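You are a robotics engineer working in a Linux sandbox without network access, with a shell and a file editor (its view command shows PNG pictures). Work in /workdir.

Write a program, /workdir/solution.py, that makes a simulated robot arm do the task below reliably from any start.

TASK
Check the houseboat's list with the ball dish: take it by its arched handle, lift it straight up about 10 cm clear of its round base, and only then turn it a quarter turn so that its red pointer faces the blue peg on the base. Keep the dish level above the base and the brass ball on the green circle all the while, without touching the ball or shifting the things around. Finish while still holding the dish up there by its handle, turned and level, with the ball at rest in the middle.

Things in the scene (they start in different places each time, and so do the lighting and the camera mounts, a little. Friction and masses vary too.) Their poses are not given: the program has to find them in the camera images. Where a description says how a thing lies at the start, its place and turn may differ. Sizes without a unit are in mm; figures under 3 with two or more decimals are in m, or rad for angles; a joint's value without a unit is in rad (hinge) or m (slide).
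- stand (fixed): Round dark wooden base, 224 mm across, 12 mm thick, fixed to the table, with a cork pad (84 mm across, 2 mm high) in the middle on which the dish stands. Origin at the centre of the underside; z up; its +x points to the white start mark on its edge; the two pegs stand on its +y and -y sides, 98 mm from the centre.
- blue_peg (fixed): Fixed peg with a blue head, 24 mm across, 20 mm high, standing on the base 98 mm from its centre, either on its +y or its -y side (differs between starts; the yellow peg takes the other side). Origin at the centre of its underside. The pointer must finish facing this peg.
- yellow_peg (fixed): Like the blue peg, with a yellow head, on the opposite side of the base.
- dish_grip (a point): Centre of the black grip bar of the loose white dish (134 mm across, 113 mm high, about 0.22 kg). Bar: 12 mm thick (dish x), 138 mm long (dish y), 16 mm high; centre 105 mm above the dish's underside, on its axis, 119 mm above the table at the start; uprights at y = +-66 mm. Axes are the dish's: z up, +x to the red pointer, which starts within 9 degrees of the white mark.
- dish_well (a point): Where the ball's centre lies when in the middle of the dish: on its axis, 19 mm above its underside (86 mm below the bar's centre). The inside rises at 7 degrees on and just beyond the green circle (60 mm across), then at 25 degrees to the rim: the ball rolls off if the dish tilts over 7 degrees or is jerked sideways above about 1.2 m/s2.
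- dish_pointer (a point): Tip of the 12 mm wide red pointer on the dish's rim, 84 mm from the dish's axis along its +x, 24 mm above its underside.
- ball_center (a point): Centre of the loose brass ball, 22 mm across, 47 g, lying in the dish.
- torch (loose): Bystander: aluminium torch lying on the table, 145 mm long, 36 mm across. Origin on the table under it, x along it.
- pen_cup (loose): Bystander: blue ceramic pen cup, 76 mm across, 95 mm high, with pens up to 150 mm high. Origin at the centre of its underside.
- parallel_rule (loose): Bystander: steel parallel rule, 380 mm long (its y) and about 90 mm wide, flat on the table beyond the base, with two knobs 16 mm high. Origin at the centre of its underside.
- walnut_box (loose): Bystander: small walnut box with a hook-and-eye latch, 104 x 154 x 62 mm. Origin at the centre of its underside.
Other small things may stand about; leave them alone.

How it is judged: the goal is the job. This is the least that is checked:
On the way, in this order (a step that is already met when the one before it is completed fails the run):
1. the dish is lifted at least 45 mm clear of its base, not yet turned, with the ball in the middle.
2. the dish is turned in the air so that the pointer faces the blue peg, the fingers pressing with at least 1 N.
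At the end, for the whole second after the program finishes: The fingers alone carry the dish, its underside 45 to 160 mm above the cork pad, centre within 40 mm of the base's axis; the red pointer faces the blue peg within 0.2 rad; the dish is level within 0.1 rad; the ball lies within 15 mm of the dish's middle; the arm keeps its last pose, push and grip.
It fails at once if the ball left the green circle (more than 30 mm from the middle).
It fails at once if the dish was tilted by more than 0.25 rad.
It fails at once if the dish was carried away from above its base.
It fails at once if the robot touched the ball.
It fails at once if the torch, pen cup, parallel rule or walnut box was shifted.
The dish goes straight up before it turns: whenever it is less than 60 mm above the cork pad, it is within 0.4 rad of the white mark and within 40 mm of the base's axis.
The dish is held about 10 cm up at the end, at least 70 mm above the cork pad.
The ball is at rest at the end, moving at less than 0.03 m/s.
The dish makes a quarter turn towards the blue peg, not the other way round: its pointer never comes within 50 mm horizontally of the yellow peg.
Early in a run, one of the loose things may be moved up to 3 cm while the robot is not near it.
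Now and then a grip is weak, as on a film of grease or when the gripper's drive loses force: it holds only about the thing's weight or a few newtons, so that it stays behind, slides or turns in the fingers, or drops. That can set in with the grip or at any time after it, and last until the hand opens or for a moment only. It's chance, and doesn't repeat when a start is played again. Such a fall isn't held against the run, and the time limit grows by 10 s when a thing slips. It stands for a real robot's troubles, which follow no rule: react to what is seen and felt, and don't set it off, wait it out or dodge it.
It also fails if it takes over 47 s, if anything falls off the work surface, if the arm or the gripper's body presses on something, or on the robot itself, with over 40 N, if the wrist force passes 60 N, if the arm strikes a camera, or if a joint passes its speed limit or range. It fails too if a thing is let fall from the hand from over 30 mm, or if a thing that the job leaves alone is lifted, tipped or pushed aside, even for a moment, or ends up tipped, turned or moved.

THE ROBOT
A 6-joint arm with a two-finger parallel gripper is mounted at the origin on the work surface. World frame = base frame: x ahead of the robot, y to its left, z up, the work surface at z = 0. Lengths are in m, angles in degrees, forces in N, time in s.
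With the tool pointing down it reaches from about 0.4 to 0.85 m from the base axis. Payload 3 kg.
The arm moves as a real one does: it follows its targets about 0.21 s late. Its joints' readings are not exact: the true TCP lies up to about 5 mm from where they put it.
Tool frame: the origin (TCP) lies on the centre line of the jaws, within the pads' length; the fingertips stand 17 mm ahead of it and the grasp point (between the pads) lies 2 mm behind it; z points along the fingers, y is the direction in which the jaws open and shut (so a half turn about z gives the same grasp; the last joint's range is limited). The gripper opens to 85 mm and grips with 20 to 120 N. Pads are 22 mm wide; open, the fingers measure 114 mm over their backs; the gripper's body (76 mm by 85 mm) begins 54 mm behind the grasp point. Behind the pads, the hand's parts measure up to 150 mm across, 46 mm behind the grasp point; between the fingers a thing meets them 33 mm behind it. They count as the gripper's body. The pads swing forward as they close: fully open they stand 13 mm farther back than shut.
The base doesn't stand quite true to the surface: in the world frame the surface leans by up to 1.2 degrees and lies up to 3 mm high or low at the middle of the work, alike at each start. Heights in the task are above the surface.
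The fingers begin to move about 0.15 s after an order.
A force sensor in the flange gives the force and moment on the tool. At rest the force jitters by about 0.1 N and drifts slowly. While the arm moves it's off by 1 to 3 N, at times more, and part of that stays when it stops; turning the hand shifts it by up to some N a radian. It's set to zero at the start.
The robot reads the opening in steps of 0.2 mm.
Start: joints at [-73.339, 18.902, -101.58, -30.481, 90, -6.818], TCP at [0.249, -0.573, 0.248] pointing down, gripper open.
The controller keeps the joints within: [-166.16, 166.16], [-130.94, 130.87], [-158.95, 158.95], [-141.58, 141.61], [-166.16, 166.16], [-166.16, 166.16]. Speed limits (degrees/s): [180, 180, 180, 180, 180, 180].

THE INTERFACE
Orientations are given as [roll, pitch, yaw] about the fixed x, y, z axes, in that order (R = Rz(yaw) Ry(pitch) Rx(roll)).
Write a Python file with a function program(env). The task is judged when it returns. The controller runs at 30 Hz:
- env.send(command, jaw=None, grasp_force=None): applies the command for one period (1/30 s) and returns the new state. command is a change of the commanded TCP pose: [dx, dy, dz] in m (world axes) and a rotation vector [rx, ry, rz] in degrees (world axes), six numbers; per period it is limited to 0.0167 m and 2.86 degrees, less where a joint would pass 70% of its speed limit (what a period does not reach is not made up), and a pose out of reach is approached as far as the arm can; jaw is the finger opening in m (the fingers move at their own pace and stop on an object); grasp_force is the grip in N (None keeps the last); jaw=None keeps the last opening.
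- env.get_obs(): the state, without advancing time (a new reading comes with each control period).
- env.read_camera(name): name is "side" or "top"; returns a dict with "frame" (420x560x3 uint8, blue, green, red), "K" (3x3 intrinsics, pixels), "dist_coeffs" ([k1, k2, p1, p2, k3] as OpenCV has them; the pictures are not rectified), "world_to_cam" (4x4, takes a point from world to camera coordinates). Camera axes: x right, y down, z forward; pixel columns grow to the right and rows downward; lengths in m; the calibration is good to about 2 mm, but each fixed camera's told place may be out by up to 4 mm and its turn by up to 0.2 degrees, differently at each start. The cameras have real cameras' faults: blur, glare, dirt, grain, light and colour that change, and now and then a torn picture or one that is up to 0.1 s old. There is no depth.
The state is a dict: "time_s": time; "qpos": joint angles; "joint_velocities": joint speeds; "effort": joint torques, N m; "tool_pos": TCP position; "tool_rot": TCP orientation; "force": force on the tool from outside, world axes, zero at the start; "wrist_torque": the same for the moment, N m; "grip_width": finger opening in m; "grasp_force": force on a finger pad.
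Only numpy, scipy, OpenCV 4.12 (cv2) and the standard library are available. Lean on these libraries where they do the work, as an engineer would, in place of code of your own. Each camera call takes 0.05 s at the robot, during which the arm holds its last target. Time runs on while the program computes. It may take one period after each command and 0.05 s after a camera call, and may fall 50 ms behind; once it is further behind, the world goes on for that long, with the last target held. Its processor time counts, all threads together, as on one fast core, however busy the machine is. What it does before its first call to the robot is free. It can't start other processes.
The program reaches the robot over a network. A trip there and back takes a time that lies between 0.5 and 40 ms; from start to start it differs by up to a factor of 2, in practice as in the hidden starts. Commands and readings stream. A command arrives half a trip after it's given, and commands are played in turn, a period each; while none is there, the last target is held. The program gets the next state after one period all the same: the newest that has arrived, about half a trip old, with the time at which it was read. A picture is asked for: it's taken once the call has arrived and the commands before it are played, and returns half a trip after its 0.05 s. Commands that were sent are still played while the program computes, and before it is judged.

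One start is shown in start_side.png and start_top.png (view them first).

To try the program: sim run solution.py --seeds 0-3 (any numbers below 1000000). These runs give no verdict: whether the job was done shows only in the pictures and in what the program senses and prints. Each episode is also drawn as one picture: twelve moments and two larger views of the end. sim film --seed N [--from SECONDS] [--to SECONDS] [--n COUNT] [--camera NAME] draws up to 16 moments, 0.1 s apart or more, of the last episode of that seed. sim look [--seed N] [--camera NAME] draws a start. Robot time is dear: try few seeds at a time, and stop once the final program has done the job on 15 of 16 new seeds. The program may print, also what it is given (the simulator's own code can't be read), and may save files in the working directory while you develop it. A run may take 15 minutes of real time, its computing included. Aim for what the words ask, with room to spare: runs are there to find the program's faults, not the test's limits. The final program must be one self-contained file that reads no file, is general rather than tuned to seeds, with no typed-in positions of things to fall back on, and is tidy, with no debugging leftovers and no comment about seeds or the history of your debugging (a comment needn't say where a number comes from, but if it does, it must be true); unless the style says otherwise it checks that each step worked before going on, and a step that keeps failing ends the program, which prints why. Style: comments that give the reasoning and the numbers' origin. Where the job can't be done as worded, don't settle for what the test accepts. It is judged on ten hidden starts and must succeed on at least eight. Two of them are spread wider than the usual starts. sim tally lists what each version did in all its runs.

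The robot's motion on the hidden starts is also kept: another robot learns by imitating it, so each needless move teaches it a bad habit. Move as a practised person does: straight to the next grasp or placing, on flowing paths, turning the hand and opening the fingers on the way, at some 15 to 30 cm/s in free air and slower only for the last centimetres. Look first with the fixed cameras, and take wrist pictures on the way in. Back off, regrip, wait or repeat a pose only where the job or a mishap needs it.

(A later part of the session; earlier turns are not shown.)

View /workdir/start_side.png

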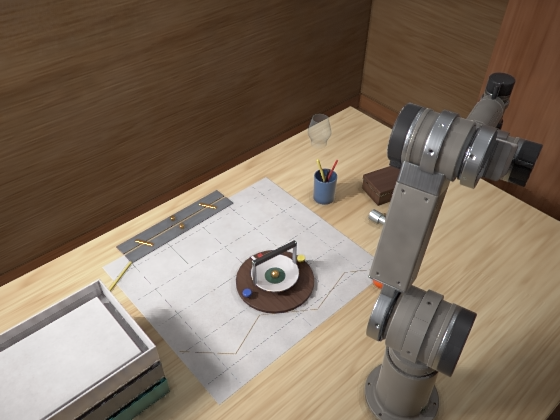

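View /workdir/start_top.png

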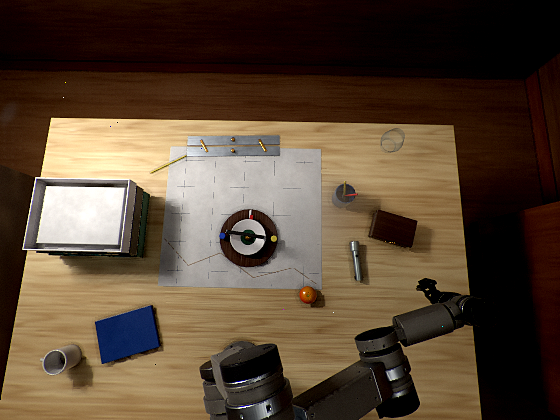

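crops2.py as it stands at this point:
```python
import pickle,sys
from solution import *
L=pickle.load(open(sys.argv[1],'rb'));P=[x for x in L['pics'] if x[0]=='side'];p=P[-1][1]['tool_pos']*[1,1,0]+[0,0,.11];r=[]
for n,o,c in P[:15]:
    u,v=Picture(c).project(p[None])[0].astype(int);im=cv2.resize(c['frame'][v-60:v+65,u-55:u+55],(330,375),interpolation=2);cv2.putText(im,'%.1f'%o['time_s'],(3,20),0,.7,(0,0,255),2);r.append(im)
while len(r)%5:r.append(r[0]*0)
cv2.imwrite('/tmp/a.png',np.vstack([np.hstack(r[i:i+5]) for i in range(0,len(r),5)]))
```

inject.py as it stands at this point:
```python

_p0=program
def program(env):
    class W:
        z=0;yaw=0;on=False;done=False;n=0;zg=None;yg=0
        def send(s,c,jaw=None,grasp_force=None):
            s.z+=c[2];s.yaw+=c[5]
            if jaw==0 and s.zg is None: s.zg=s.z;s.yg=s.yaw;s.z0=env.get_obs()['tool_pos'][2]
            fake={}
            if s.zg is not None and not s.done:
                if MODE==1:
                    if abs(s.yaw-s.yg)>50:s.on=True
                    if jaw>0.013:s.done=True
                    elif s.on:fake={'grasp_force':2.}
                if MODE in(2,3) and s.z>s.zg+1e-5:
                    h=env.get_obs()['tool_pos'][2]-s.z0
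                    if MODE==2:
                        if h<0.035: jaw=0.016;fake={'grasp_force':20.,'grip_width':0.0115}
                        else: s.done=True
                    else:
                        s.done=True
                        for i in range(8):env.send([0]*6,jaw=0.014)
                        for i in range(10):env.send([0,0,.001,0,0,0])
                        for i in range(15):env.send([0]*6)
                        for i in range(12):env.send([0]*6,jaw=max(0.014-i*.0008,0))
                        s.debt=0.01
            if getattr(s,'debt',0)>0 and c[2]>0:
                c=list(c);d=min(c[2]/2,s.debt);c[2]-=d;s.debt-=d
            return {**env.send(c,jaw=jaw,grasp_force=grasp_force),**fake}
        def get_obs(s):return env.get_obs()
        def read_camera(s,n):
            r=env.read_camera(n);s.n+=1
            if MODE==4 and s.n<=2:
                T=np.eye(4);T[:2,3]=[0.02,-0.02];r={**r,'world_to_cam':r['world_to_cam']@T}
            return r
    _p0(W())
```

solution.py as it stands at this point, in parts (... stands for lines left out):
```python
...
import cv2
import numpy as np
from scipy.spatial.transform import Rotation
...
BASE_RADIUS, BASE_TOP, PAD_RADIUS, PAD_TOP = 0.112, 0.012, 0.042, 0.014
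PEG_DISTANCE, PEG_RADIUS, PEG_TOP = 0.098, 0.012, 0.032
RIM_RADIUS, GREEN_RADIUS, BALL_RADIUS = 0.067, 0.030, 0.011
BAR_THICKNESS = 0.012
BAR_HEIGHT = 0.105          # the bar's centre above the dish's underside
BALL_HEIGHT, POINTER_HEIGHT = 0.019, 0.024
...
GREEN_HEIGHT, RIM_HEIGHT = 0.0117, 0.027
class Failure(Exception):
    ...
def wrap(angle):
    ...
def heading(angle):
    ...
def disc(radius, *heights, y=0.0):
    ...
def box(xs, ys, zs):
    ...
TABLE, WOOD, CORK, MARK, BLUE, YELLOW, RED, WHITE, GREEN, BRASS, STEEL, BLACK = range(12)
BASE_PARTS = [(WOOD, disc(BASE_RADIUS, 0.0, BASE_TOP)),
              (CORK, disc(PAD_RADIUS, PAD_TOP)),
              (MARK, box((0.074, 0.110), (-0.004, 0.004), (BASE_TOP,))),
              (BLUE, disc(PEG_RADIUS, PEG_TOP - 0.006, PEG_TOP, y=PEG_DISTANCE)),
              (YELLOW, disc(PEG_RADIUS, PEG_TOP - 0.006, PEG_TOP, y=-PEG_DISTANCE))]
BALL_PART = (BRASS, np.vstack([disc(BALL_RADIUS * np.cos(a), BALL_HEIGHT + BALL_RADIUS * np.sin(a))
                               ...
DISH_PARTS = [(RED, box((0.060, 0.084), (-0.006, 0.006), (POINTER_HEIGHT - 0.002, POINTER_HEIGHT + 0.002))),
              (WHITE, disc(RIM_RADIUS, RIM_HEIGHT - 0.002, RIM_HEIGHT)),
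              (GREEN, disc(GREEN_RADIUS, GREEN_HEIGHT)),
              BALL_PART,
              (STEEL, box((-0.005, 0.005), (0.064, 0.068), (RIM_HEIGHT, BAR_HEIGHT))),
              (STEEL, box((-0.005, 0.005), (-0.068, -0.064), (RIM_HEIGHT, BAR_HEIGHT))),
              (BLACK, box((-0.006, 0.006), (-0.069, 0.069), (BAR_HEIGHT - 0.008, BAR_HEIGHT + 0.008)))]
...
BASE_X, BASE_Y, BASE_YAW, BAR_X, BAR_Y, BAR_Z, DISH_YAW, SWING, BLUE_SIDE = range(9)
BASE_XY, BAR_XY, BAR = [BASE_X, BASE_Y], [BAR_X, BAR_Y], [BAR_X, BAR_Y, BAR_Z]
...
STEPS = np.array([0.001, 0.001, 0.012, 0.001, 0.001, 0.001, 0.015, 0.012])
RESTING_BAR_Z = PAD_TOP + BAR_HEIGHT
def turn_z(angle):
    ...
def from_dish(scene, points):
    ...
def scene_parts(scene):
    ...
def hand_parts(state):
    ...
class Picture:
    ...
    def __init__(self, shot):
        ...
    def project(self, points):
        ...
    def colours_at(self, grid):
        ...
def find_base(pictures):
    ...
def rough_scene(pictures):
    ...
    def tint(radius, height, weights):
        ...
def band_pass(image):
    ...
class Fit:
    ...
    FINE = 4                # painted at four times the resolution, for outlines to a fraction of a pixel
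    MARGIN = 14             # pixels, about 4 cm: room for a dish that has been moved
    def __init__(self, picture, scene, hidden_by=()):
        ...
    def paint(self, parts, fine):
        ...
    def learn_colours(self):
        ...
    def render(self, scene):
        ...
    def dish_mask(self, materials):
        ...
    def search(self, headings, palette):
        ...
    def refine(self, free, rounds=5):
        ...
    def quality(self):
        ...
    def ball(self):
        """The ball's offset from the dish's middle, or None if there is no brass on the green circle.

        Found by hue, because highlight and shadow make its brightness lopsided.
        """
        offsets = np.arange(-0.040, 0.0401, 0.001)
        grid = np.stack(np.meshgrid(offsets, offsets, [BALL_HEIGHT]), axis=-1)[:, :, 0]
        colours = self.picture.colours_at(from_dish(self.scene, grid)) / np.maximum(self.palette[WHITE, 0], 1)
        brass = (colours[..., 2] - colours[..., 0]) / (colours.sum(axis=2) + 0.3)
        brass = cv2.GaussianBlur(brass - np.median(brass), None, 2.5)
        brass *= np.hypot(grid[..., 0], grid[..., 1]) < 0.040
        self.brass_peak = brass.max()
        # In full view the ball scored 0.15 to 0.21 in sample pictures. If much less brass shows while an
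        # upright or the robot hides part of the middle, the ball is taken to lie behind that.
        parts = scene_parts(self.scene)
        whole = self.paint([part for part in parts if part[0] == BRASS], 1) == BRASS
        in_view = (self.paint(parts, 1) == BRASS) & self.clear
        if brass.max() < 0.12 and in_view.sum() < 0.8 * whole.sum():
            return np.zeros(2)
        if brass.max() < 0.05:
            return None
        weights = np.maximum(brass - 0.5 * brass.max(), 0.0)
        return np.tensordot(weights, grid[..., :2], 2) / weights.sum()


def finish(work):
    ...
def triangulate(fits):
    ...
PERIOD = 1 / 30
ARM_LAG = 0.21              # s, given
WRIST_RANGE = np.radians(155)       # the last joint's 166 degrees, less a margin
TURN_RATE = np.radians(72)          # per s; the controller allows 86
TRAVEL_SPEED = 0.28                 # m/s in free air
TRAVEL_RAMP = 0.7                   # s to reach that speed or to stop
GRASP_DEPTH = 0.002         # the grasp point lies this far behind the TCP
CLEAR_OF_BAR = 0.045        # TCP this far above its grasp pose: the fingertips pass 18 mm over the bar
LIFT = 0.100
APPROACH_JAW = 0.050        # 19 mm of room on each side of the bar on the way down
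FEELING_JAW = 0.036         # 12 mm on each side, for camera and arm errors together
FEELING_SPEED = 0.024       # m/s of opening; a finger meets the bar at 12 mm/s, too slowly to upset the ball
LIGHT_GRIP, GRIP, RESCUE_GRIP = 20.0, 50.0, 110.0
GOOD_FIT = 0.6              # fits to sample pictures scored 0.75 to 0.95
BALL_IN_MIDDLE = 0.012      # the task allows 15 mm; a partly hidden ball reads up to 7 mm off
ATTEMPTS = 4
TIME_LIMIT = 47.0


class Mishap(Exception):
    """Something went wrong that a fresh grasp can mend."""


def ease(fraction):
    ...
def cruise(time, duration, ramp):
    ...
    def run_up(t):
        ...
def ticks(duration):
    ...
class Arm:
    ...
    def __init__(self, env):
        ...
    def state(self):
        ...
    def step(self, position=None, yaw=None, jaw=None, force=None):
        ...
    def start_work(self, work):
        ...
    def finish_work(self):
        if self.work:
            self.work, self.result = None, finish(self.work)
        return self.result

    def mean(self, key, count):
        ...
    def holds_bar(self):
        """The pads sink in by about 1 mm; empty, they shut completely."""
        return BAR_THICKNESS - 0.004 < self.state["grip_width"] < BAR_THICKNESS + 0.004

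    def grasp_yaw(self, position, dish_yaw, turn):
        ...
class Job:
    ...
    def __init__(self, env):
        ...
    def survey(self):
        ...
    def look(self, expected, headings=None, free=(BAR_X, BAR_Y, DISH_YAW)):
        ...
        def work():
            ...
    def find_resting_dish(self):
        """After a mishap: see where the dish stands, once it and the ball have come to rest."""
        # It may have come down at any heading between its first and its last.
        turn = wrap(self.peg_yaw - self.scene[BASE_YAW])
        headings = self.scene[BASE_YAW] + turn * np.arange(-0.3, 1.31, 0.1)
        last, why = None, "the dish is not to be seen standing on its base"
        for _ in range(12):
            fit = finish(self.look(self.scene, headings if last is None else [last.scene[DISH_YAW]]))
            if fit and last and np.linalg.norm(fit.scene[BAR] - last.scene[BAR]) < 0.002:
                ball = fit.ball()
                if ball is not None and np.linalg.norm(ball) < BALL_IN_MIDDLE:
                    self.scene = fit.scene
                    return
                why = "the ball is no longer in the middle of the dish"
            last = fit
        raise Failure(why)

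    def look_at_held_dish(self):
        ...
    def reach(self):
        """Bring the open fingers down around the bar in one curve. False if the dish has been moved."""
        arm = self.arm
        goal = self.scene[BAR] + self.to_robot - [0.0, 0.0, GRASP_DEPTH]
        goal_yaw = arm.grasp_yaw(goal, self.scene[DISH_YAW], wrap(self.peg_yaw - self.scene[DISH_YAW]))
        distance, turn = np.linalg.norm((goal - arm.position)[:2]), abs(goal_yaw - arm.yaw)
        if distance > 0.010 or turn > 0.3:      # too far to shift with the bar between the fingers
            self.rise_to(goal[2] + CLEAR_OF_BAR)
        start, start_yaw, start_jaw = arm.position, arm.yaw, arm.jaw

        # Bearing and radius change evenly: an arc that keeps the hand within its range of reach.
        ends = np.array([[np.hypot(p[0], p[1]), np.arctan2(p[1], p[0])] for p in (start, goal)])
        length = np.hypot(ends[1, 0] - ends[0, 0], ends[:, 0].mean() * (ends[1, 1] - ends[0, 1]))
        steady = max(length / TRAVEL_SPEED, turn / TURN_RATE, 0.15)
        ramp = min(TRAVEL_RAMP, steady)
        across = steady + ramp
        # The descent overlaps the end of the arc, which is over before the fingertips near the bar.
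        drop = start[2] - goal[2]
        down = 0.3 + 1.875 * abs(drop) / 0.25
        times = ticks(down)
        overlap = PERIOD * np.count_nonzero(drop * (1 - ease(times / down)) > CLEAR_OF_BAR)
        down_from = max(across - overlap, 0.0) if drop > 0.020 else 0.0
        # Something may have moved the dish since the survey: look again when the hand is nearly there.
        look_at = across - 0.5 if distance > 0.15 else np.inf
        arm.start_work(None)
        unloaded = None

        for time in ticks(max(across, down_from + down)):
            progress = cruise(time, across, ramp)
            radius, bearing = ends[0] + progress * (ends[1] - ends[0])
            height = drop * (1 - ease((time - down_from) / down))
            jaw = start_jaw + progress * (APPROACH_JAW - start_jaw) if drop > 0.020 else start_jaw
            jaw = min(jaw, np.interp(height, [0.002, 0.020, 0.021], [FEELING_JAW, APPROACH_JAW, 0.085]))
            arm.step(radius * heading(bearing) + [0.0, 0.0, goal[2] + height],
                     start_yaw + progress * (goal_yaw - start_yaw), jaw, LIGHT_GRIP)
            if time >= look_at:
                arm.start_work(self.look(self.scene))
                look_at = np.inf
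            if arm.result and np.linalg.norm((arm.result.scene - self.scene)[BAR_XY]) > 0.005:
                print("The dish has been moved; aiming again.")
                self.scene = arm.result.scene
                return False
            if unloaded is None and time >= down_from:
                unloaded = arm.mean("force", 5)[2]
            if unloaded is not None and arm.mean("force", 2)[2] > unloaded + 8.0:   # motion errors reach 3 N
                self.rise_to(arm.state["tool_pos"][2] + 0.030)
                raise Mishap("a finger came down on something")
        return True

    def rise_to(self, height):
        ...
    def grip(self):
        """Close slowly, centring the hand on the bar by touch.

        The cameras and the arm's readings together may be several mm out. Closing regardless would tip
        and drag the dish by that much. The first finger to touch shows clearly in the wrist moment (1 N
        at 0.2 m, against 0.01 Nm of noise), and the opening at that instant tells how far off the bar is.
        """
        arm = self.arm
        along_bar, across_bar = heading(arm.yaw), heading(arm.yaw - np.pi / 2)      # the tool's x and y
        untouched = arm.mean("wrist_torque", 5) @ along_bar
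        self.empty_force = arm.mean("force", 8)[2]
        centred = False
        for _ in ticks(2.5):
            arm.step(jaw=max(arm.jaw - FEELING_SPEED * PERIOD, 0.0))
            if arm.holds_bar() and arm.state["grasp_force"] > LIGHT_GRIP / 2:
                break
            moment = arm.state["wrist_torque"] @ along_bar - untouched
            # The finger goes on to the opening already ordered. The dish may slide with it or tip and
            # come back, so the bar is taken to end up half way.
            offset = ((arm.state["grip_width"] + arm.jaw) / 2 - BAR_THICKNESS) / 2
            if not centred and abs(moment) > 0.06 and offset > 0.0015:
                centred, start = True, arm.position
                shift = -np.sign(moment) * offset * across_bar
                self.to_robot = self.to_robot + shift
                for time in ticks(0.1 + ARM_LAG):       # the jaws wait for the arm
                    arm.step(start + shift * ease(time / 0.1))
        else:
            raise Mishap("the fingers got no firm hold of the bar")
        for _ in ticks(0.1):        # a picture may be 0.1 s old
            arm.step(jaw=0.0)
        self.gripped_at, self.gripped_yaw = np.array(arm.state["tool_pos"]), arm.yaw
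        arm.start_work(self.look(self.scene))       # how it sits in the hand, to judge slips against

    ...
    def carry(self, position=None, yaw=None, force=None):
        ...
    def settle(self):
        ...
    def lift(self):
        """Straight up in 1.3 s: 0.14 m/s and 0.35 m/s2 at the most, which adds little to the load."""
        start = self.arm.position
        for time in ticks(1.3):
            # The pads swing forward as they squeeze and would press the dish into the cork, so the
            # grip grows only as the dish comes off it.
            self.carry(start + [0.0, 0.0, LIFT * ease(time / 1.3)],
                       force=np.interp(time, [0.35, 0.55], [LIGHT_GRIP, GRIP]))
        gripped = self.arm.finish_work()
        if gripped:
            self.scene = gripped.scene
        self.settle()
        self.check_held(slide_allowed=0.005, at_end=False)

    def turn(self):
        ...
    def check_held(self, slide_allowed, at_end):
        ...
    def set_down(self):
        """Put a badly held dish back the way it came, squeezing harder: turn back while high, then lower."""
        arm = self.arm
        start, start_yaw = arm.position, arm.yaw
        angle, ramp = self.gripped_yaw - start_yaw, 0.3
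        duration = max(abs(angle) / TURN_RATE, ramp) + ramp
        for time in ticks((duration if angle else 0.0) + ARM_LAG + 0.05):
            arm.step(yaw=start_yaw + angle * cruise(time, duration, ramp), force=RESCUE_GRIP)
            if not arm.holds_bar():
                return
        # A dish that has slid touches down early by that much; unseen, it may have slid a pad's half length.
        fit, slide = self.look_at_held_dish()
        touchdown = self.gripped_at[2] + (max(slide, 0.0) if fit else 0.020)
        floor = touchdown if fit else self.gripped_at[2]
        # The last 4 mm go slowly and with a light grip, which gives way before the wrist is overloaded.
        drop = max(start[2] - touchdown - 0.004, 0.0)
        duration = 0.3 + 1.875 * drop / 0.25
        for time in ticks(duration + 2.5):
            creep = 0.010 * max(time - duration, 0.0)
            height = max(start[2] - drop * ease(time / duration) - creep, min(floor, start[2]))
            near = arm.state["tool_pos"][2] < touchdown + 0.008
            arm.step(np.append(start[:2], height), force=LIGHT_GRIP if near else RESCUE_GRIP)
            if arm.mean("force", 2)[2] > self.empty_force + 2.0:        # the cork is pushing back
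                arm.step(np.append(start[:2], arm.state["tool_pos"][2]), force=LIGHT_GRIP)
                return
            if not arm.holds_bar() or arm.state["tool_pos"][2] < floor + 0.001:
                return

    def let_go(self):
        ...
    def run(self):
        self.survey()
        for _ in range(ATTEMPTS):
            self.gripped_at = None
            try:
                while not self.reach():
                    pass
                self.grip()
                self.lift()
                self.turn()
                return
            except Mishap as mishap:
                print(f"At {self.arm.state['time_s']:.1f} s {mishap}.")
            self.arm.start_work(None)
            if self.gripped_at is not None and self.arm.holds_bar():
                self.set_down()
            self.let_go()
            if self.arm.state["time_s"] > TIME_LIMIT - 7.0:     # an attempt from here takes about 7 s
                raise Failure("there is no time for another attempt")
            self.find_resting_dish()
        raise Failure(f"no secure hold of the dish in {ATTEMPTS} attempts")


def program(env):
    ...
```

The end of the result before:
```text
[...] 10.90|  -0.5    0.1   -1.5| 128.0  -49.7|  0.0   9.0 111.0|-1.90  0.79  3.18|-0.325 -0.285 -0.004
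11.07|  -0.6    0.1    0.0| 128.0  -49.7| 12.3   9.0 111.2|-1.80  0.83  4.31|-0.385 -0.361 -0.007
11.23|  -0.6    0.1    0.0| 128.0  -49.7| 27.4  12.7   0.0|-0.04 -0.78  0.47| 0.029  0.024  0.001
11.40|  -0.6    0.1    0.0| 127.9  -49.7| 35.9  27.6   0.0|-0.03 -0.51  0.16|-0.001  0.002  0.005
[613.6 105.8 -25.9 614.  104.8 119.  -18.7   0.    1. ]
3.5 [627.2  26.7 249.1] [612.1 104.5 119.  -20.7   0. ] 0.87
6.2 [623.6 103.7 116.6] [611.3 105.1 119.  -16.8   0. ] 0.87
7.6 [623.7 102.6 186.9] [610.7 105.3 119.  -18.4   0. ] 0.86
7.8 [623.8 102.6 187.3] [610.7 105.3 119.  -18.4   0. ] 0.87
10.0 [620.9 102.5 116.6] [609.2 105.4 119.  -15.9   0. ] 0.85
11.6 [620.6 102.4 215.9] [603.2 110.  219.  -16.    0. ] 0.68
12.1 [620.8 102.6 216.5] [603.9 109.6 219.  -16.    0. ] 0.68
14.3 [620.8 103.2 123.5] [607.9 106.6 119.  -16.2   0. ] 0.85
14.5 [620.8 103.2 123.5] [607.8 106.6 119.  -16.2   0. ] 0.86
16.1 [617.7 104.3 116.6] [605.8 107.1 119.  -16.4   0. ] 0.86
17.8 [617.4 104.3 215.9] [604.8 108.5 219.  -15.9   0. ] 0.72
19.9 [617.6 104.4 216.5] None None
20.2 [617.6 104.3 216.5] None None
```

```bash
cd /workdir; python3 - <<'E'
import re
s=open('solution.py').read()
def rep(a,b):
    global s
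    assert s.count(a)==1,a
    s=s.replace(a,b)
s=re.sub(r" *print\('DBG'.*\n","",s)
rep("        self.brass_peak = brass.max()\n","")
rep("20.0, 50.0, 110.0","20.0, 50.0, 80.0     # the gripper's least; about 20 times the load; after a slip")
rep("scored 0.75 to 0.95","scored 0.68 to 0.94")
rep("ATTEMPTS = 4\nTIME_LIMIT = 47.0\n","ATTEMPTS = 4                # about 11 s for the first and 9 s for each further one: within the 47 s\n")
rep('''            if self.arm.state["time_s"] > TIME_LIMIT - 7.0:     # an attempt from here takes about 7 s
                raise Failure("there is no time for another attempt")
''','')
rep('''"""The pads sink in by about 1 mm; empty, they shut completely."""
        return BAR_THICKNESS - 0.004 <''','''"""The fingers give by 1 to 3 mm under load; empty, they shut completely."""
        return BAR_THICKNESS - 0.007 <''')
rep('''        # The last 4 mm go slowly and with a light grip, which gives way before the wrist is overloaded.
''','''        # The last 4 mm go at 10 mm/s, so that the arm's lag makes it overrun a contact by only 2 mm.
''')
rep('''            near = arm.state["tool_pos"][2] < touchdown + 0.008
            arm.step(np.append(start[:2], height), force=LIGHT_GRIP if near else RESCUE_GRIP)
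''','''            arm.step(np.append(start[:2], height))
''')
rep('''arm.state["tool_pos"][2]), force=LIGHT_GRIP)''','''arm.state["tool_pos"][2]))''')
rep('''                while not self.reach():
                    pass
''','''                if not self.reach():
                    self.reach()
''')
rep('''        for _ in ticks(2.5):
''','''        while arm.jaw > 0.0:
''')
rep('''                self.to_robot = self.to_robot + shift
''','')
rep('''        arm.start_work(self.look(self.scene))       # how it sits in the hand, to judge slips against
''','''        arm.start_work(self.note_grip(self.look(self.scene), arm.position))

    def note_grip(self, looking, position):
        """Record how the dish sits in the hand: slips are judged against it, and a regrasp aims by it."""
        fit = yield from looking
        if fit:
            self.scene = fit.scene
            self.to_robot[:2] = position[:2] - fit.scene[BAR_XY]
''')
rep('''        gripped = self.arm.finish_work()
        if gripped:
            self.scene = gripped.scene
''','''        self.arm.finish_work()
''')
rep('''            self.work, self.result = None, finish(self.work)
        return self.result
''','''            self.work, self.result = None, finish(self.work)
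''')
rep('''            self.arm.start_work(None)
            if self.gripped_at''','''            self.arm.finish_work()
            if self.gripped_at''')
rep("        self.check_held(slide_allowed=0.005,","        # A firmly held dish reads within about 1 mm of where it was gripped.\n        self.check_held(slide_allowed=0.0035,")
rep("        arm.start_work(None)\n        unloaded = None","        arm.result, unloaded = None, None")
open('solution.py','w').write(s)
t=open('inject.py').read()
t=t.replace("                if MODE in(2,3)","""                if MODE==5:
                    if abs(s.yaw-s.yg)>30:s.on=True
                    if jaw>0.001:s.done=True
                    elif s.on:jaw=0.02
                if MODE in(2,3)""")
open('inject.py','w').write(t)
E
(cat solution.py; echo MODE=5; cat inject.py logwrap.py) > dev.py; sim run dev.py --seeds 16-17; awk 'length>118' solution.py
```

```text
seed 16: ran (16.24 s, 0.43 s of it while the program computed)
  peaks (forces smoothed over 0.04 s; joint_speed as a share of its limit): {'wrist_N': 12.98, 'joint_speed': 0.4}
  printed:
    At 7.9 s the dish slipped out of the fingers.
    Done: the dish is held up, level, with its pointer towards the blue peg.
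    LOG logs/65435367.pkl
seed 17: ran (16.37 s, 0.42 s of it while the program computed)
  peaks (forces smoothed over 0.04 s; joint_speed as a share of its limit): {'wrist_N': 15.27, 'joint_speed': 0.39}
  printed:
    At 8.2 s the dish slipped out of the fingers.
    Done: the dish is held up, level, with its pointer towards the blue peg.
    LOG logs/64559928.pkl
seed 16 drawn, picture: /workdir/pics/film_34_16.png
seed 17 drawn, picture: /workdir/pics/film_34_17.png
2 run
```

```bash
cd /workdir; python3 crops2.py logs/65435367.pkl; sim film --seed 17 --from 7.7 --to 9.2 --n 16 --camera side
```

View /tmp/a.png

```text
picture: /workdir/pics/part_0_17.png
```

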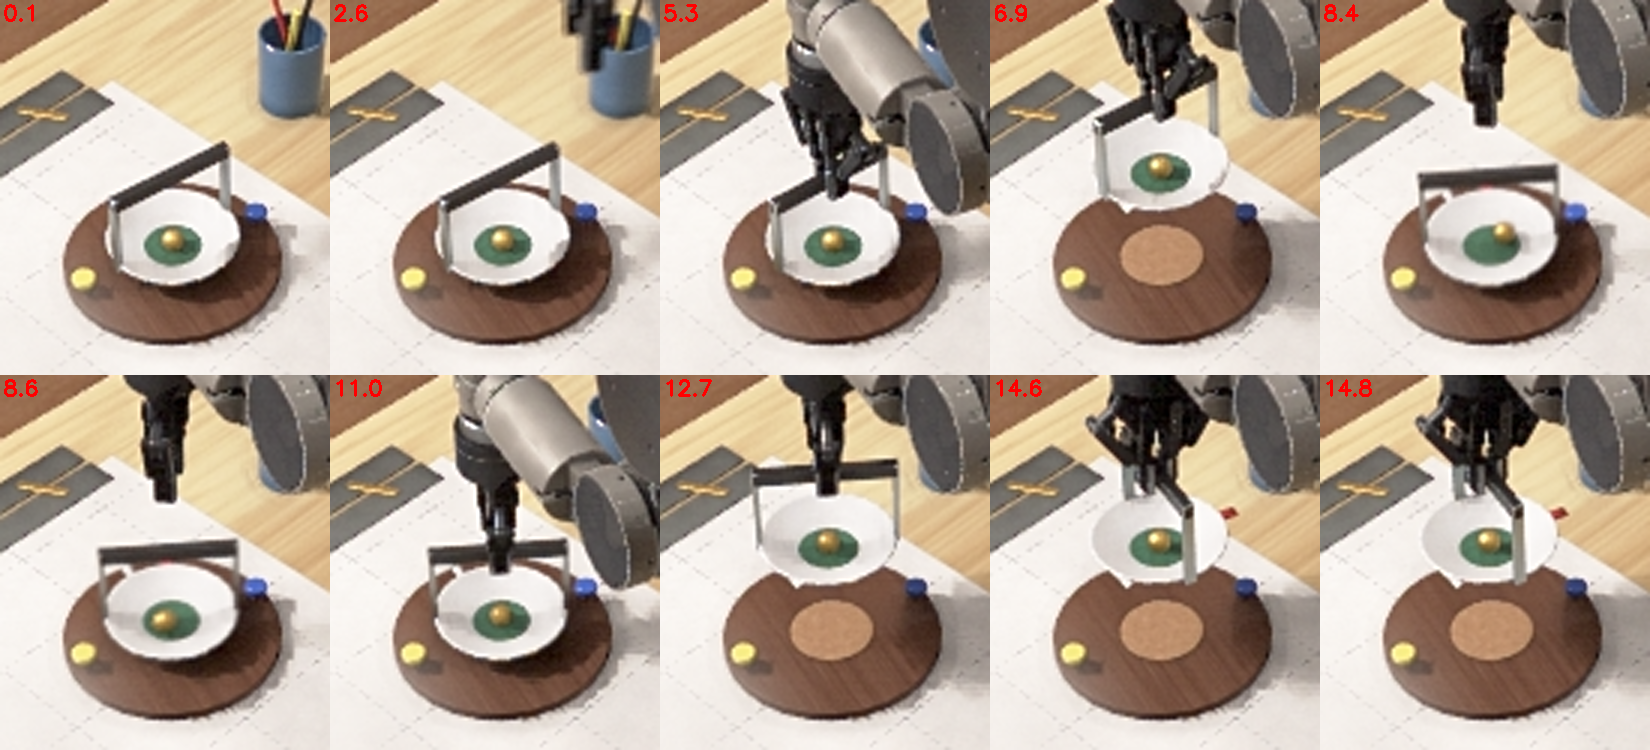

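```bash
cd /workdir; sed -i 's/see where the dish stands, once it and the ball have come to rest\./see where the dish stands, once it is still and the ball is back in the middle./' solution.py; cat solution.py | sed -n '1,60p;290,460p'; sim run solution.py --seeds 100-107
```

```text
"""Lift the ball dish by its handle and turn it a quarter turn, pointer to the blue peg.

A simple model of base and dish is fitted to the two fixed cameras' pictures. The hand goes to the bar in
one curve, centres itself on it by touch, lifts, and turns. The side camera, which the arm does not
hide, checks the dish on the way in, after the lift and after the turn.

Lengths are in m, angles in rad, forces in N, unless a name or a comment says otherwise.
"""
import cv2
import numpy as np
from scipy.spatial.transform import Rotation

cv2.setNumThreads(1)        # all threads' processor time counts, so more of them gain nothing

# ---- Sizes from the task description ----
BASE_RADIUS, BASE_TOP, PAD_RADIUS, PAD_TOP = 0.112, 0.012, 0.042, 0.014
PEG_DISTANCE, PEG_RADIUS, PEG_TOP = 0.098, 0.012, 0.032
RIM_RADIUS, GREEN_RADIUS, BALL_RADIUS = 0.067, 0.030, 0.011
BAR_THICKNESS = 0.012
BAR_HEIGHT = 0.105          # the bar's centre above the dish's underside
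BALL_HEIGHT, POINTER_HEIGHT = 0.019, 0.024
# The floor's middle is 8 mm up (ball centre less radius); the 7 and 25 degree slopes give these two.
GREEN_HEIGHT, RIM_HEIGHT = 0.0117, 0.027


class Failure(Exception):
    """A step has failed for good; the message says why."""


def wrap(angle):
    return (angle + np.pi) % (2 * np.pi) - np.pi


def heading(angle):
    """Horizontal unit vector(s) at the given angle(s) from +x."""
    return np.stack([np.cos(angle), np.sin(angle), np.zeros_like(angle)], axis=-1)


# ======================================== The model ========================================

def disc(radius, *heights, y=0.0):
    """Corners of a horizontal disc, or of an upright cylinder if two heights are given."""
    ring = radius * heading(np.linspace(0, 2 * np.pi, 40 if radius > 0.02 else 14, endpoint=False))
    return np.vstack([ring + [0.0, y, z] for z in heights])


def box(xs, ys, zs):
    return np.array([[x, y, z] for x in xs for y in ys for z in zs])


# Convex parts as (material, corners), listed from the lowest up: the cameras look from above, so
# painting them in this order gets the occlusions right. Sizes the task omits are read off pictures.
TABLE, WOOD, CORK, MARK, BLUE, YELLOW, RED, WHITE, GREEN, BRASS, STEEL, BLACK = range(12)
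BASE_PARTS = [(WOOD, disc(BASE_RADIUS, 0.0, BASE_TOP)),
              (CORK, disc(PAD_RADIUS, PAD_TOP)),
              (MARK, box((0.074, 0.110), (-0.004, 0.004), (BASE_TOP,))),
              (BLUE, disc(PEG_RADIUS, PEG_TOP - 0.006, PEG_TOP, y=PEG_DISTANCE)),
              (YELLOW, disc(PEG_RADIUS, PEG_TOP - 0.006, PEG_TOP, y=-PEG_DISTANCE))]
BALL_PART = (BRASS, np.vstack([disc(BALL_RADIUS * np.cos(a), BALL_HEIGHT + BALL_RADIUS * np.sin(a))
                               for a in np.linspace(-1.2, 1.2, 5)]))
        colours = self.picture.colours_at(from_dish(self.scene, grid)) / np.maximum(self.palette[WHITE, 0], 1)
        brass = (colours[..., 2] - colours[..., 0]) / (colours.sum(axis=2) + 0.3)
        brass = cv2.GaussianBlur(brass - np.median(brass), None, 2.5)
        brass *= np.hypot(grid[..., 0], grid[..., 1]) < 0.040
        # In full view the ball scored 0.15 to 0.21 in sample pictures. If much less brass shows while an
        # upright or the robot hides part of the middle, the ball is taken to lie behind that.
        parts = scene_parts(self.scene)
        whole = self.paint([part for part in parts if part[0] == BRASS], 1) == BRASS
        in_view = (self.paint(parts, 1) == BRASS) & self.clear
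        if brass.max() < 0.12 and in_view.sum() < 0.8 * whole.sum():
            return np.zeros(2)
        if brass.max() < 0.05:
            return None
        weights = np.maximum(brass - 0.5 * brass.max(), 0.0)
        return np.tensordot(weights, grid[..., :2], 2) / weights.sum()


def finish(work):
    """Run a generator to its end and return its result."""
    try:
        while True:
            next(work)
    except StopIteration as end:
        return end.value


def triangulate(fits):
    """The bar's centre from the cameras' lines of sight and its known height, by least squares.

    The stated calibration errors put a line of sight about 3 mm off; the table's lean and offset make
    the height uncertain by about 2.5 mm.
    """
    normal = np.diag([0.0, 0.0, 0.0025 ** -2])
    total = normal @ [0.0, 0.0, RESTING_BAR_Z]
    for fit in fits:
        ray = fit.scene[BAR] - fit.picture.origin
        across = (np.eye(3) - np.outer(ray, ray) / (ray @ ray)) / 0.003 ** 2
        normal, total = normal + across, total + across @ fit.scene[BAR]
    return np.linalg.solve(normal, total)


# ======================================== Moving ========================================

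PERIOD = 1 / 30
ARM_LAG = 0.21              # s, given
WRIST_RANGE = np.radians(155)       # the last joint's 166 degrees, less a margin
TURN_RATE = np.radians(72)          # per s; the controller allows 86
TRAVEL_SPEED = 0.28                 # m/s in free air
TRAVEL_RAMP = 0.7                   # s to reach that speed or to stop
GRASP_DEPTH = 0.002         # the grasp point lies this far behind the TCP
CLEAR_OF_BAR = 0.045        # TCP this far above its grasp pose: the fingertips pass 18 mm over the bar
LIFT = 0.100
APPROACH_JAW = 0.050        # 19 mm of room on each side of the bar on the way down
FEELING_JAW = 0.036         # 12 mm on each side, for camera and arm errors together
FEELING_SPEED = 0.024       # m/s of opening; a finger meets the bar at 12 mm/s, too slowly to upset the ball
LIGHT_GRIP, GRIP, RESCUE_GRIP = 20.0, 50.0, 80.0     # the gripper's least; about 20 times the load; after a slip
GOOD_FIT = 0.6              # fits to sample pictures scored 0.68 to 0.94
BALL_IN_MIDDLE = 0.012      # the task allows 15 mm; a partly hidden ball reads up to 7 mm off
ATTEMPTS = 4                # about 11 s for the first and 9 s for each further one: within the 47 s


class Mishap(Exception):
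    """Something went wrong that a fresh grasp can mend."""


def ease(fraction):
    """Minimum-jerk progress from 0 to 1; its peak speed is 1.875 times its mean."""
    u = np.clip(fraction, 0.0, 1.0)
    return u ** 3 * (10 - 15 * u + 6 * u * u)


def cruise(time, duration, ramp):
    """Progress from 0 to 1 at a steady speed between cosine-shaped ramps."""
    def run_up(t):
        t_ramp = np.clip(t, 0.0, ramp)
        return (t_ramp - ramp / np.pi * np.sin(np.pi * t_ramp / ramp)) / 2 + max(t - ramp, 0.0)
    return (run_up(time) - run_up(time - duration + ramp)) / (duration - ramp)


def ticks(duration):
    """The times at the ends of the control periods that cover a duration."""
    return PERIOD * np.arange(1, int(np.ceil(duration / PERIOD - 1e-6)) + 1)


class Arm:
    """Keeps the commanded pose (the hand always points down) and the recent readings."""

    def __init__(self, env):
        self.env = env
        self.readings = [env.get_obs()]
        self.position = np.array(self.state["tool_pos"], float)
        self.yaw = np.radians(self.state["tool_rot"][2])
        self.jaw = self.state["grip_width"]
        self.work, self.result = None, None

    @property
    def state(self):
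        return self.readings[-1]

    def step(self, position=None, yaw=None, jaw=None, force=None):
        """One control period towards the given pose, and a share of any image work in hand."""
        move = np.zeros(3) if position is None else position - self.position
        move *= 0.016 / max(np.linalg.norm(move), 0.016)        # the controller drops any excess
        turn = 0.0 if yaw is None else np.clip(yaw - self.yaw, -0.049, 0.049)
        self.position, self.yaw = self.position + move, self.yaw + turn
        self.jaw = self.jaw if jaw is None else jaw
        command = [*move, 0.0, 0.0, np.degrees(turn)]
        self.readings = self.readings[-30:] + [self.env.send(command, jaw=self.jaw, grasp_force=force)]
        try:
            for _ in range(4 if self.work else 0):      # pieces of about 4 ms: well within a period
                next(self.work)
        except StopIteration as end:
            self.work, self.result = None, end.value

    def start_work(self, work):
        """Have a generator advanced during the coming steps; its result appears in self.result."""
        self.work, self.result = work, None

    def finish_work(self):
        if self.work:
            self.work, self.result = None, finish(self.work)

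    def mean(self, key, count):
        return np.mean([reading[key] for reading in self.readings[-count:]], axis=0)

    def holds_bar(self):
        """The fingers give by 1 to 3 mm under load; empty, they shut completely."""
        return BAR_THICKNESS - 0.007 < self.state["grip_width"] < BAR_THICKNESS + 0.004

    def grasp_yaw(self, position, dish_yaw, turn):
        """Of the two yaws that put the jaws across the bar, the nearer one that leaves room to turn."""
        # With the hand down, the last joint is the first joint less the yaw, and the first joint
        # follows the hand's bearing to within a few degrees.
        bearing = wrap(np.arctan2(position[1], position[0]) - np.arctan2(self.position[1], self.position[0]))
        first_joint = np.radians(self.state["qpos"][0]) + bearing
        yaws = dish_yaw + np.pi * (np.arange(-3, 3) + 0.5)
        usable = np.maximum(np.abs(first_joint - yaws), np.abs(first_joint - yaws - turn)) < WRIST_RANGE
        return min(yaws[usable], key=lambda yaw: abs(yaw - self.yaw))


class Job:
    """The task's steps.

    self.scene is the resting scene as the side camera sees it, calibration errors and all, so that
    later pictures can be compared with it closely. self.to_robot takes a point from there to where the
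    arm has to go.
    """

    def __init__(self, env):
        self.env, self.arm = env, Arm(env)
        self.scene = self.palette = self.to_robot = self.peg_yaw = None
        self.gripped_at = self.gripped_yaw = self.empty_force = None

    # ---- Looking ----

    def survey(self):
        """Find base, dish and pegs with both cameras while the arm is out of the way."""
        for attempt in range(6):
            pictures = [Picture(self.env.read_camera(name)) for name in ("top", "side")]
            scene = rough_scene(pictures)
            if scene is None:
                continue
            top, side = (Fit(picture, scene) for picture in pictures)
            for fit in (top, side):
                finish(fit.refine([*BASE_XY, BASE_YAW, *BAR_XY, DISH_YAW]))
            fits = [fit for fit in (top, side) if fit.quality() > GOOD_FIT]
            agree = len(fits) == 2 and np.linalg.norm(top.scene[BAR] - side.scene[BAR]) < 0.025
            if agree or (attempt >= 3 and len(fits) == 1):      # one camera will do if the other is blinded
                self.scene, self.palette = fits[-1].scene.copy(), side.palette
                for entry in (BASE_YAW, DISH_YAW):
                    self.scene[entry] = np.mean([fit.scene[entry] for fit in fits])
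seed 100: ran (10.68 s, 0.17 s of it while the program computed)
  peaks (forces smoothed over 0.04 s; joint_speed as a share of its limit): {'wrist_N': 3.05, 'joint_speed': 0.4}
  printed:
    Done: the dish is held up, level, with its pointer towards the blue peg.
seed 101: ran (10.77 s, 0.35 s of it while the program computed)
  peaks (forces smoothed over 0.04 s; joint_speed as a share of its limit): {'wrist_N': 3.47, 'joint_speed': 0.4}
  printed:
    Done: the dish is held up, level, with its pointer towards the blue peg.
seed 102: ran (10.88 s, 0.33 s of it while the program computed)
  peaks (forces smoothed over 0.04 s; joint_speed as a share of its limit): {'wrist_N': 3.51, 'joint_speed': 0.4}
  printed:
    Done: the dish is held up, level, with its pointer towards the blue peg.
seed 103: ran (10.5 s, 0.28 s of it while the program computed)
  peaks (forces smoothed over 0.04 s; joint_speed as a share of its limit): {'wrist_N': 3.77, 'joint_speed': 0.4}
  printed:
    Done: the dish is held up, level, with its pointer towards the blue peg.
seed 104: ran (11.13 s, 0.24 s of it while the program computed)
  peaks (forces smoothed over 0.04 s; joint_speed as a share of its limit): {'wrist_N': 13.92, 'joint_speed': 0.4}
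  printed:
    Done: the dish is held up, level, with its pointer towards the blue peg.
seed 105: ran (11.78 s, 0.27 s of it while the program computed)
  peaks (forces smoothed over 0.04 s; joint_speed as a share of its limit): {'wrist_N': 3.39, 'joint_speed': 0.4}
  printed:
    Done: the dish is held up, level, with its pointer towards the blue peg.
seed 106: ran (11.05 s, 0.19 s of it while the program computed)
  peaks (forces smoothed over 0.04 s; joint_speed as a share of its limit): {'wrist_N': 4.1, 'joint_speed': 0.4}
  printed:
    Done: the dish is held up, level, with its pointer towards the blue peg.
seed 107: ran (10.41 s, 0.19 s of it while the program computed)
  peaks (forces smoothed over 0.04 s; joint_speed as a share of its limit): {'wrist_N': 3.28, 'joint_speed': 0.4}
  printed:
    Done: the dish is held up, level, with its pointer towards the blue peg.
seed 100 drawn, picture: /workdir/pics/film_42_100.png
seed 101 drawn, picture: /workdir/pics/film_42_101.png
seed 102 drawn, picture: /workdir/pics/film_42_102.png
seed 103 drawn, picture: /workdir/pics/film_42_103.png
seed 104 drawn, picture: /workdir/pics/film_42_104.png
seed 105 drawn, picture: /workdir/pics/film_42_105.png
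seed 106 drawn, picture: /workdir/pics/film_42_106.png
seed 107 drawn, picture: /workdir/pics/film_42_107.png
8 run
```

```bash
cd /workdir; sim run solution.py --seeds 108-115 | grep -v -e drawn -e printed; python3 -c "
import cv2,glob,numpy as np
I=[cv2.imread(glob.glob('pics/film_*_%d.png'%s)[0]) for s in range(100,116)]
r=[cv2.putText(cv2.resize(i[820:1050,740:980],(420,402),interpolation=2),str(100+k),(3,24),0,.8,(0,0,255),2) for k,i in enumerate(I)]
cv2.imwrite('/tmp/a.png',np.vstack([np.hstack(r[k:k+4]) for k in range(0,16,4)]))"; sim tally | tail -12
```

View /tmp/a.png

```text
seed 108: ran (10.74 s, 0.17 s of it while the program computed)
  peaks (forces smoothed over 0.04 s; joint_speed as a share of its limit): {'wrist_N': 5.18, 'joint_speed': 0.4}
    Done: the dish is held up, level, with its pointer towards the blue peg.
seed 109: ran (10.66 s, 0.23 s of it while the program computed)
  peaks (forces smoothed over 0.04 s; joint_speed as a share of its limit): {'wrist_N': 3.25, 'joint_speed': 0.4}
    Done: the dish is held up, level, with its pointer towards the blue peg.
seed 110: ran (11.48 s, 0.17 s of it while the program computed)
  peaks (forces smoothed over 0.04 s; joint_speed as a share of its limit): {'wrist_N': 17.46, 'joint_speed': 0.4}
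    Done: the dish is held up, level, with its pointer towards the blue peg.
seed 111: ran (10.59 s, 0.15 s of it while the program computed)
  peaks (forces smoothed over 0.04 s; joint_speed as a share of its limit): {'wrist_N': 3.55, 'joint_speed': 0.4}
    Done: the dish is held up, level, with its pointer towards the blue peg.
seed 112: ran (11.62 s, 0.23 s of it while the program computed)
  peaks (forces smoothed over 0.04 s; joint_speed as a share of its limit): {'wrist_N': 13.95, 'joint_speed': 0.4}
    Done: the dish is held up, level, with its pointer towards the blue peg.
seed 113: ran (10.19 s, 0.33 s of it while the program computed)
  peaks (forces smoothed over 0.04 s; joint_speed as a share of its limit): {'wrist_N': 3.29, 'joint_speed': 0.4}
    Done: the dish is held up, level, with its pointer towards the blue peg.
seed 114: ran (10.97 s, 0.27 s of it while the program computed)
  peaks (forces smoothed over 0.04 s; joint_speed as a share of its limit): {'wrist_N': 15.53, 'joint_speed': 0.4}
    Done: the dish is held up, level, with its pointer towards the blue peg.
seed 115: ran (11.32 s, 0.14 s of it while the program computed)
  peaks (forces smoothed over 0.04 s; joint_speed as a share of its limit): {'wrist_N': 16.33, 'joint_speed': 0.4}
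    Done: the dish is held up, level, with its pointer towards the blue peg.
8 run
version 1, grab.py: 2 runs, on seeds 0-1; peak wrist force 0 N, highest fall 0 mm, largest shift of a thing to be left alone 0 mm
version 2, grab.py: 12 runs, on seeds 2-13; peak wrist force 0 N, highest fall 0 mm, largest shift of a thing to be left alone 0 mm
version 3, dev.py: 2 runs, on seeds 0-1; peak wrist force 5 N, highest fall 0 mm, largest shift of a thing to be left alone 0 mm
version 4, dev.py: 4 runs, on seeds 0-3; peak wrist force 20 N, highest fall 0 mm, largest shift of a thing to be left alone 0 mm
version 5, dev.py: 8 runs, on seeds 4-11; peak wrist force 16 N, highest fall 0 mm, largest shift of a thing to be left alone 0 mm
version 6, dev.py: 1 runs, on seeds 12; peak wrist force 13 N, highest fall 1 mm, largest shift of a thing to be left alone 0 mm
version 7, dev.py: 1 runs, on seeds 13; peak wrist force 4 N, highest fall 1 mm, largest shift of a thing to be left alone 0 mm
version 8, dev.py: 1 runs, on seeds 14; peak wrist force 5 N, highest fall 1 mm, largest shift of a thing to be left alone 0 mm
version 9, dev.py: 1 runs, on seeds 15; peak wrist force 5 N, highest fall 0 mm, largest shift of a thing to be left alone 0 mm
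version 10, dev.py: 2 runs, on seeds 16-17; peak wrist force 15 N, highest fall 78 mm, largest shift of a thing to be left alone 0 mm
version 11, solution.py as it stands: 16 runs, on seeds 100-115; peak wrist force 18 N, highest fall 0 mm, largest shift of a thing to be left alone 0 mm
```

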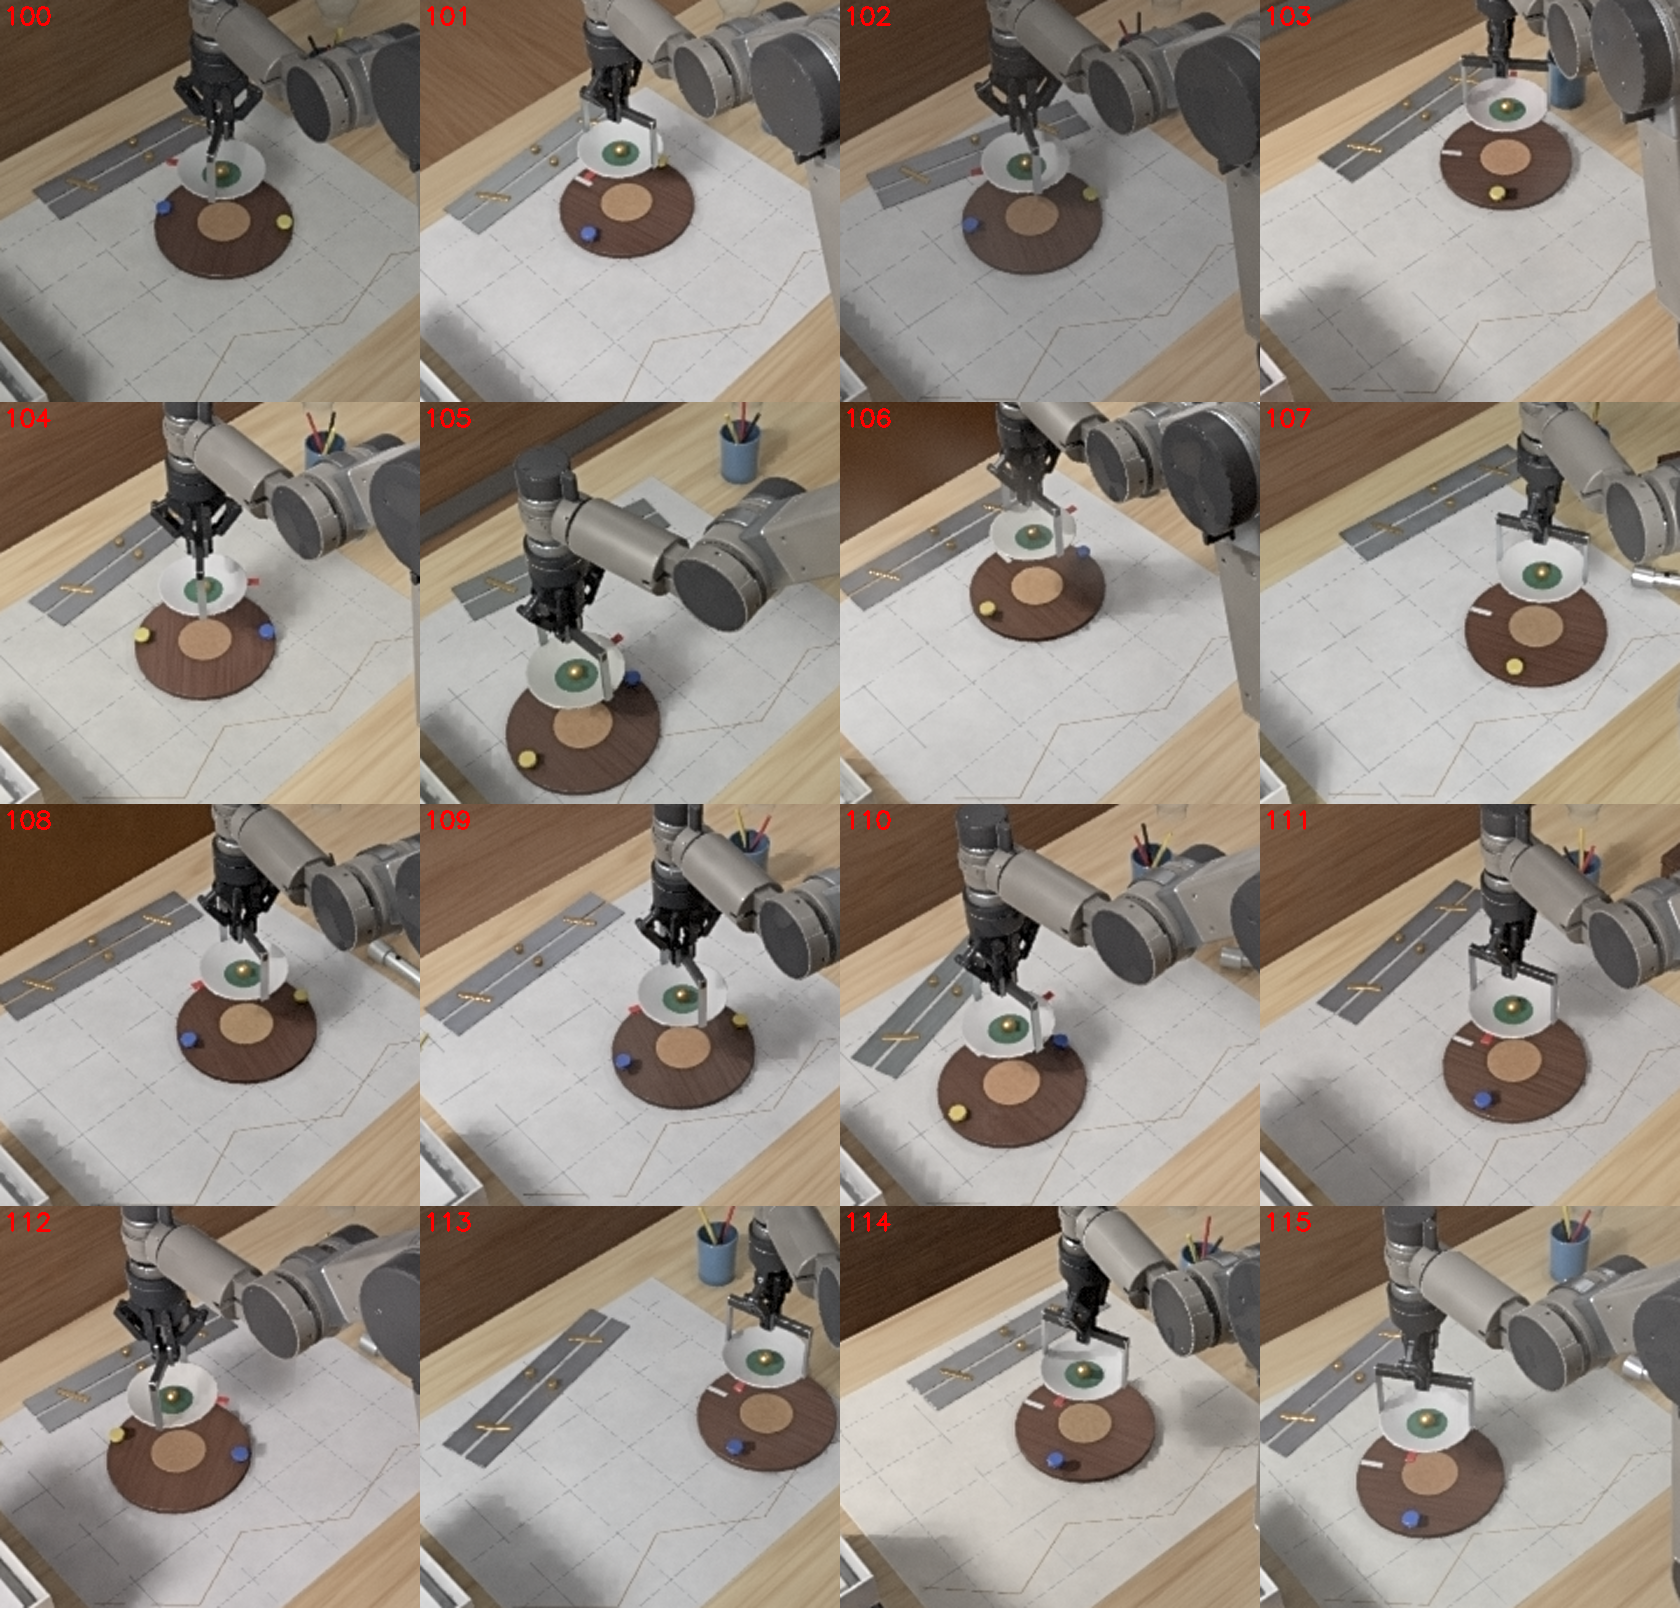

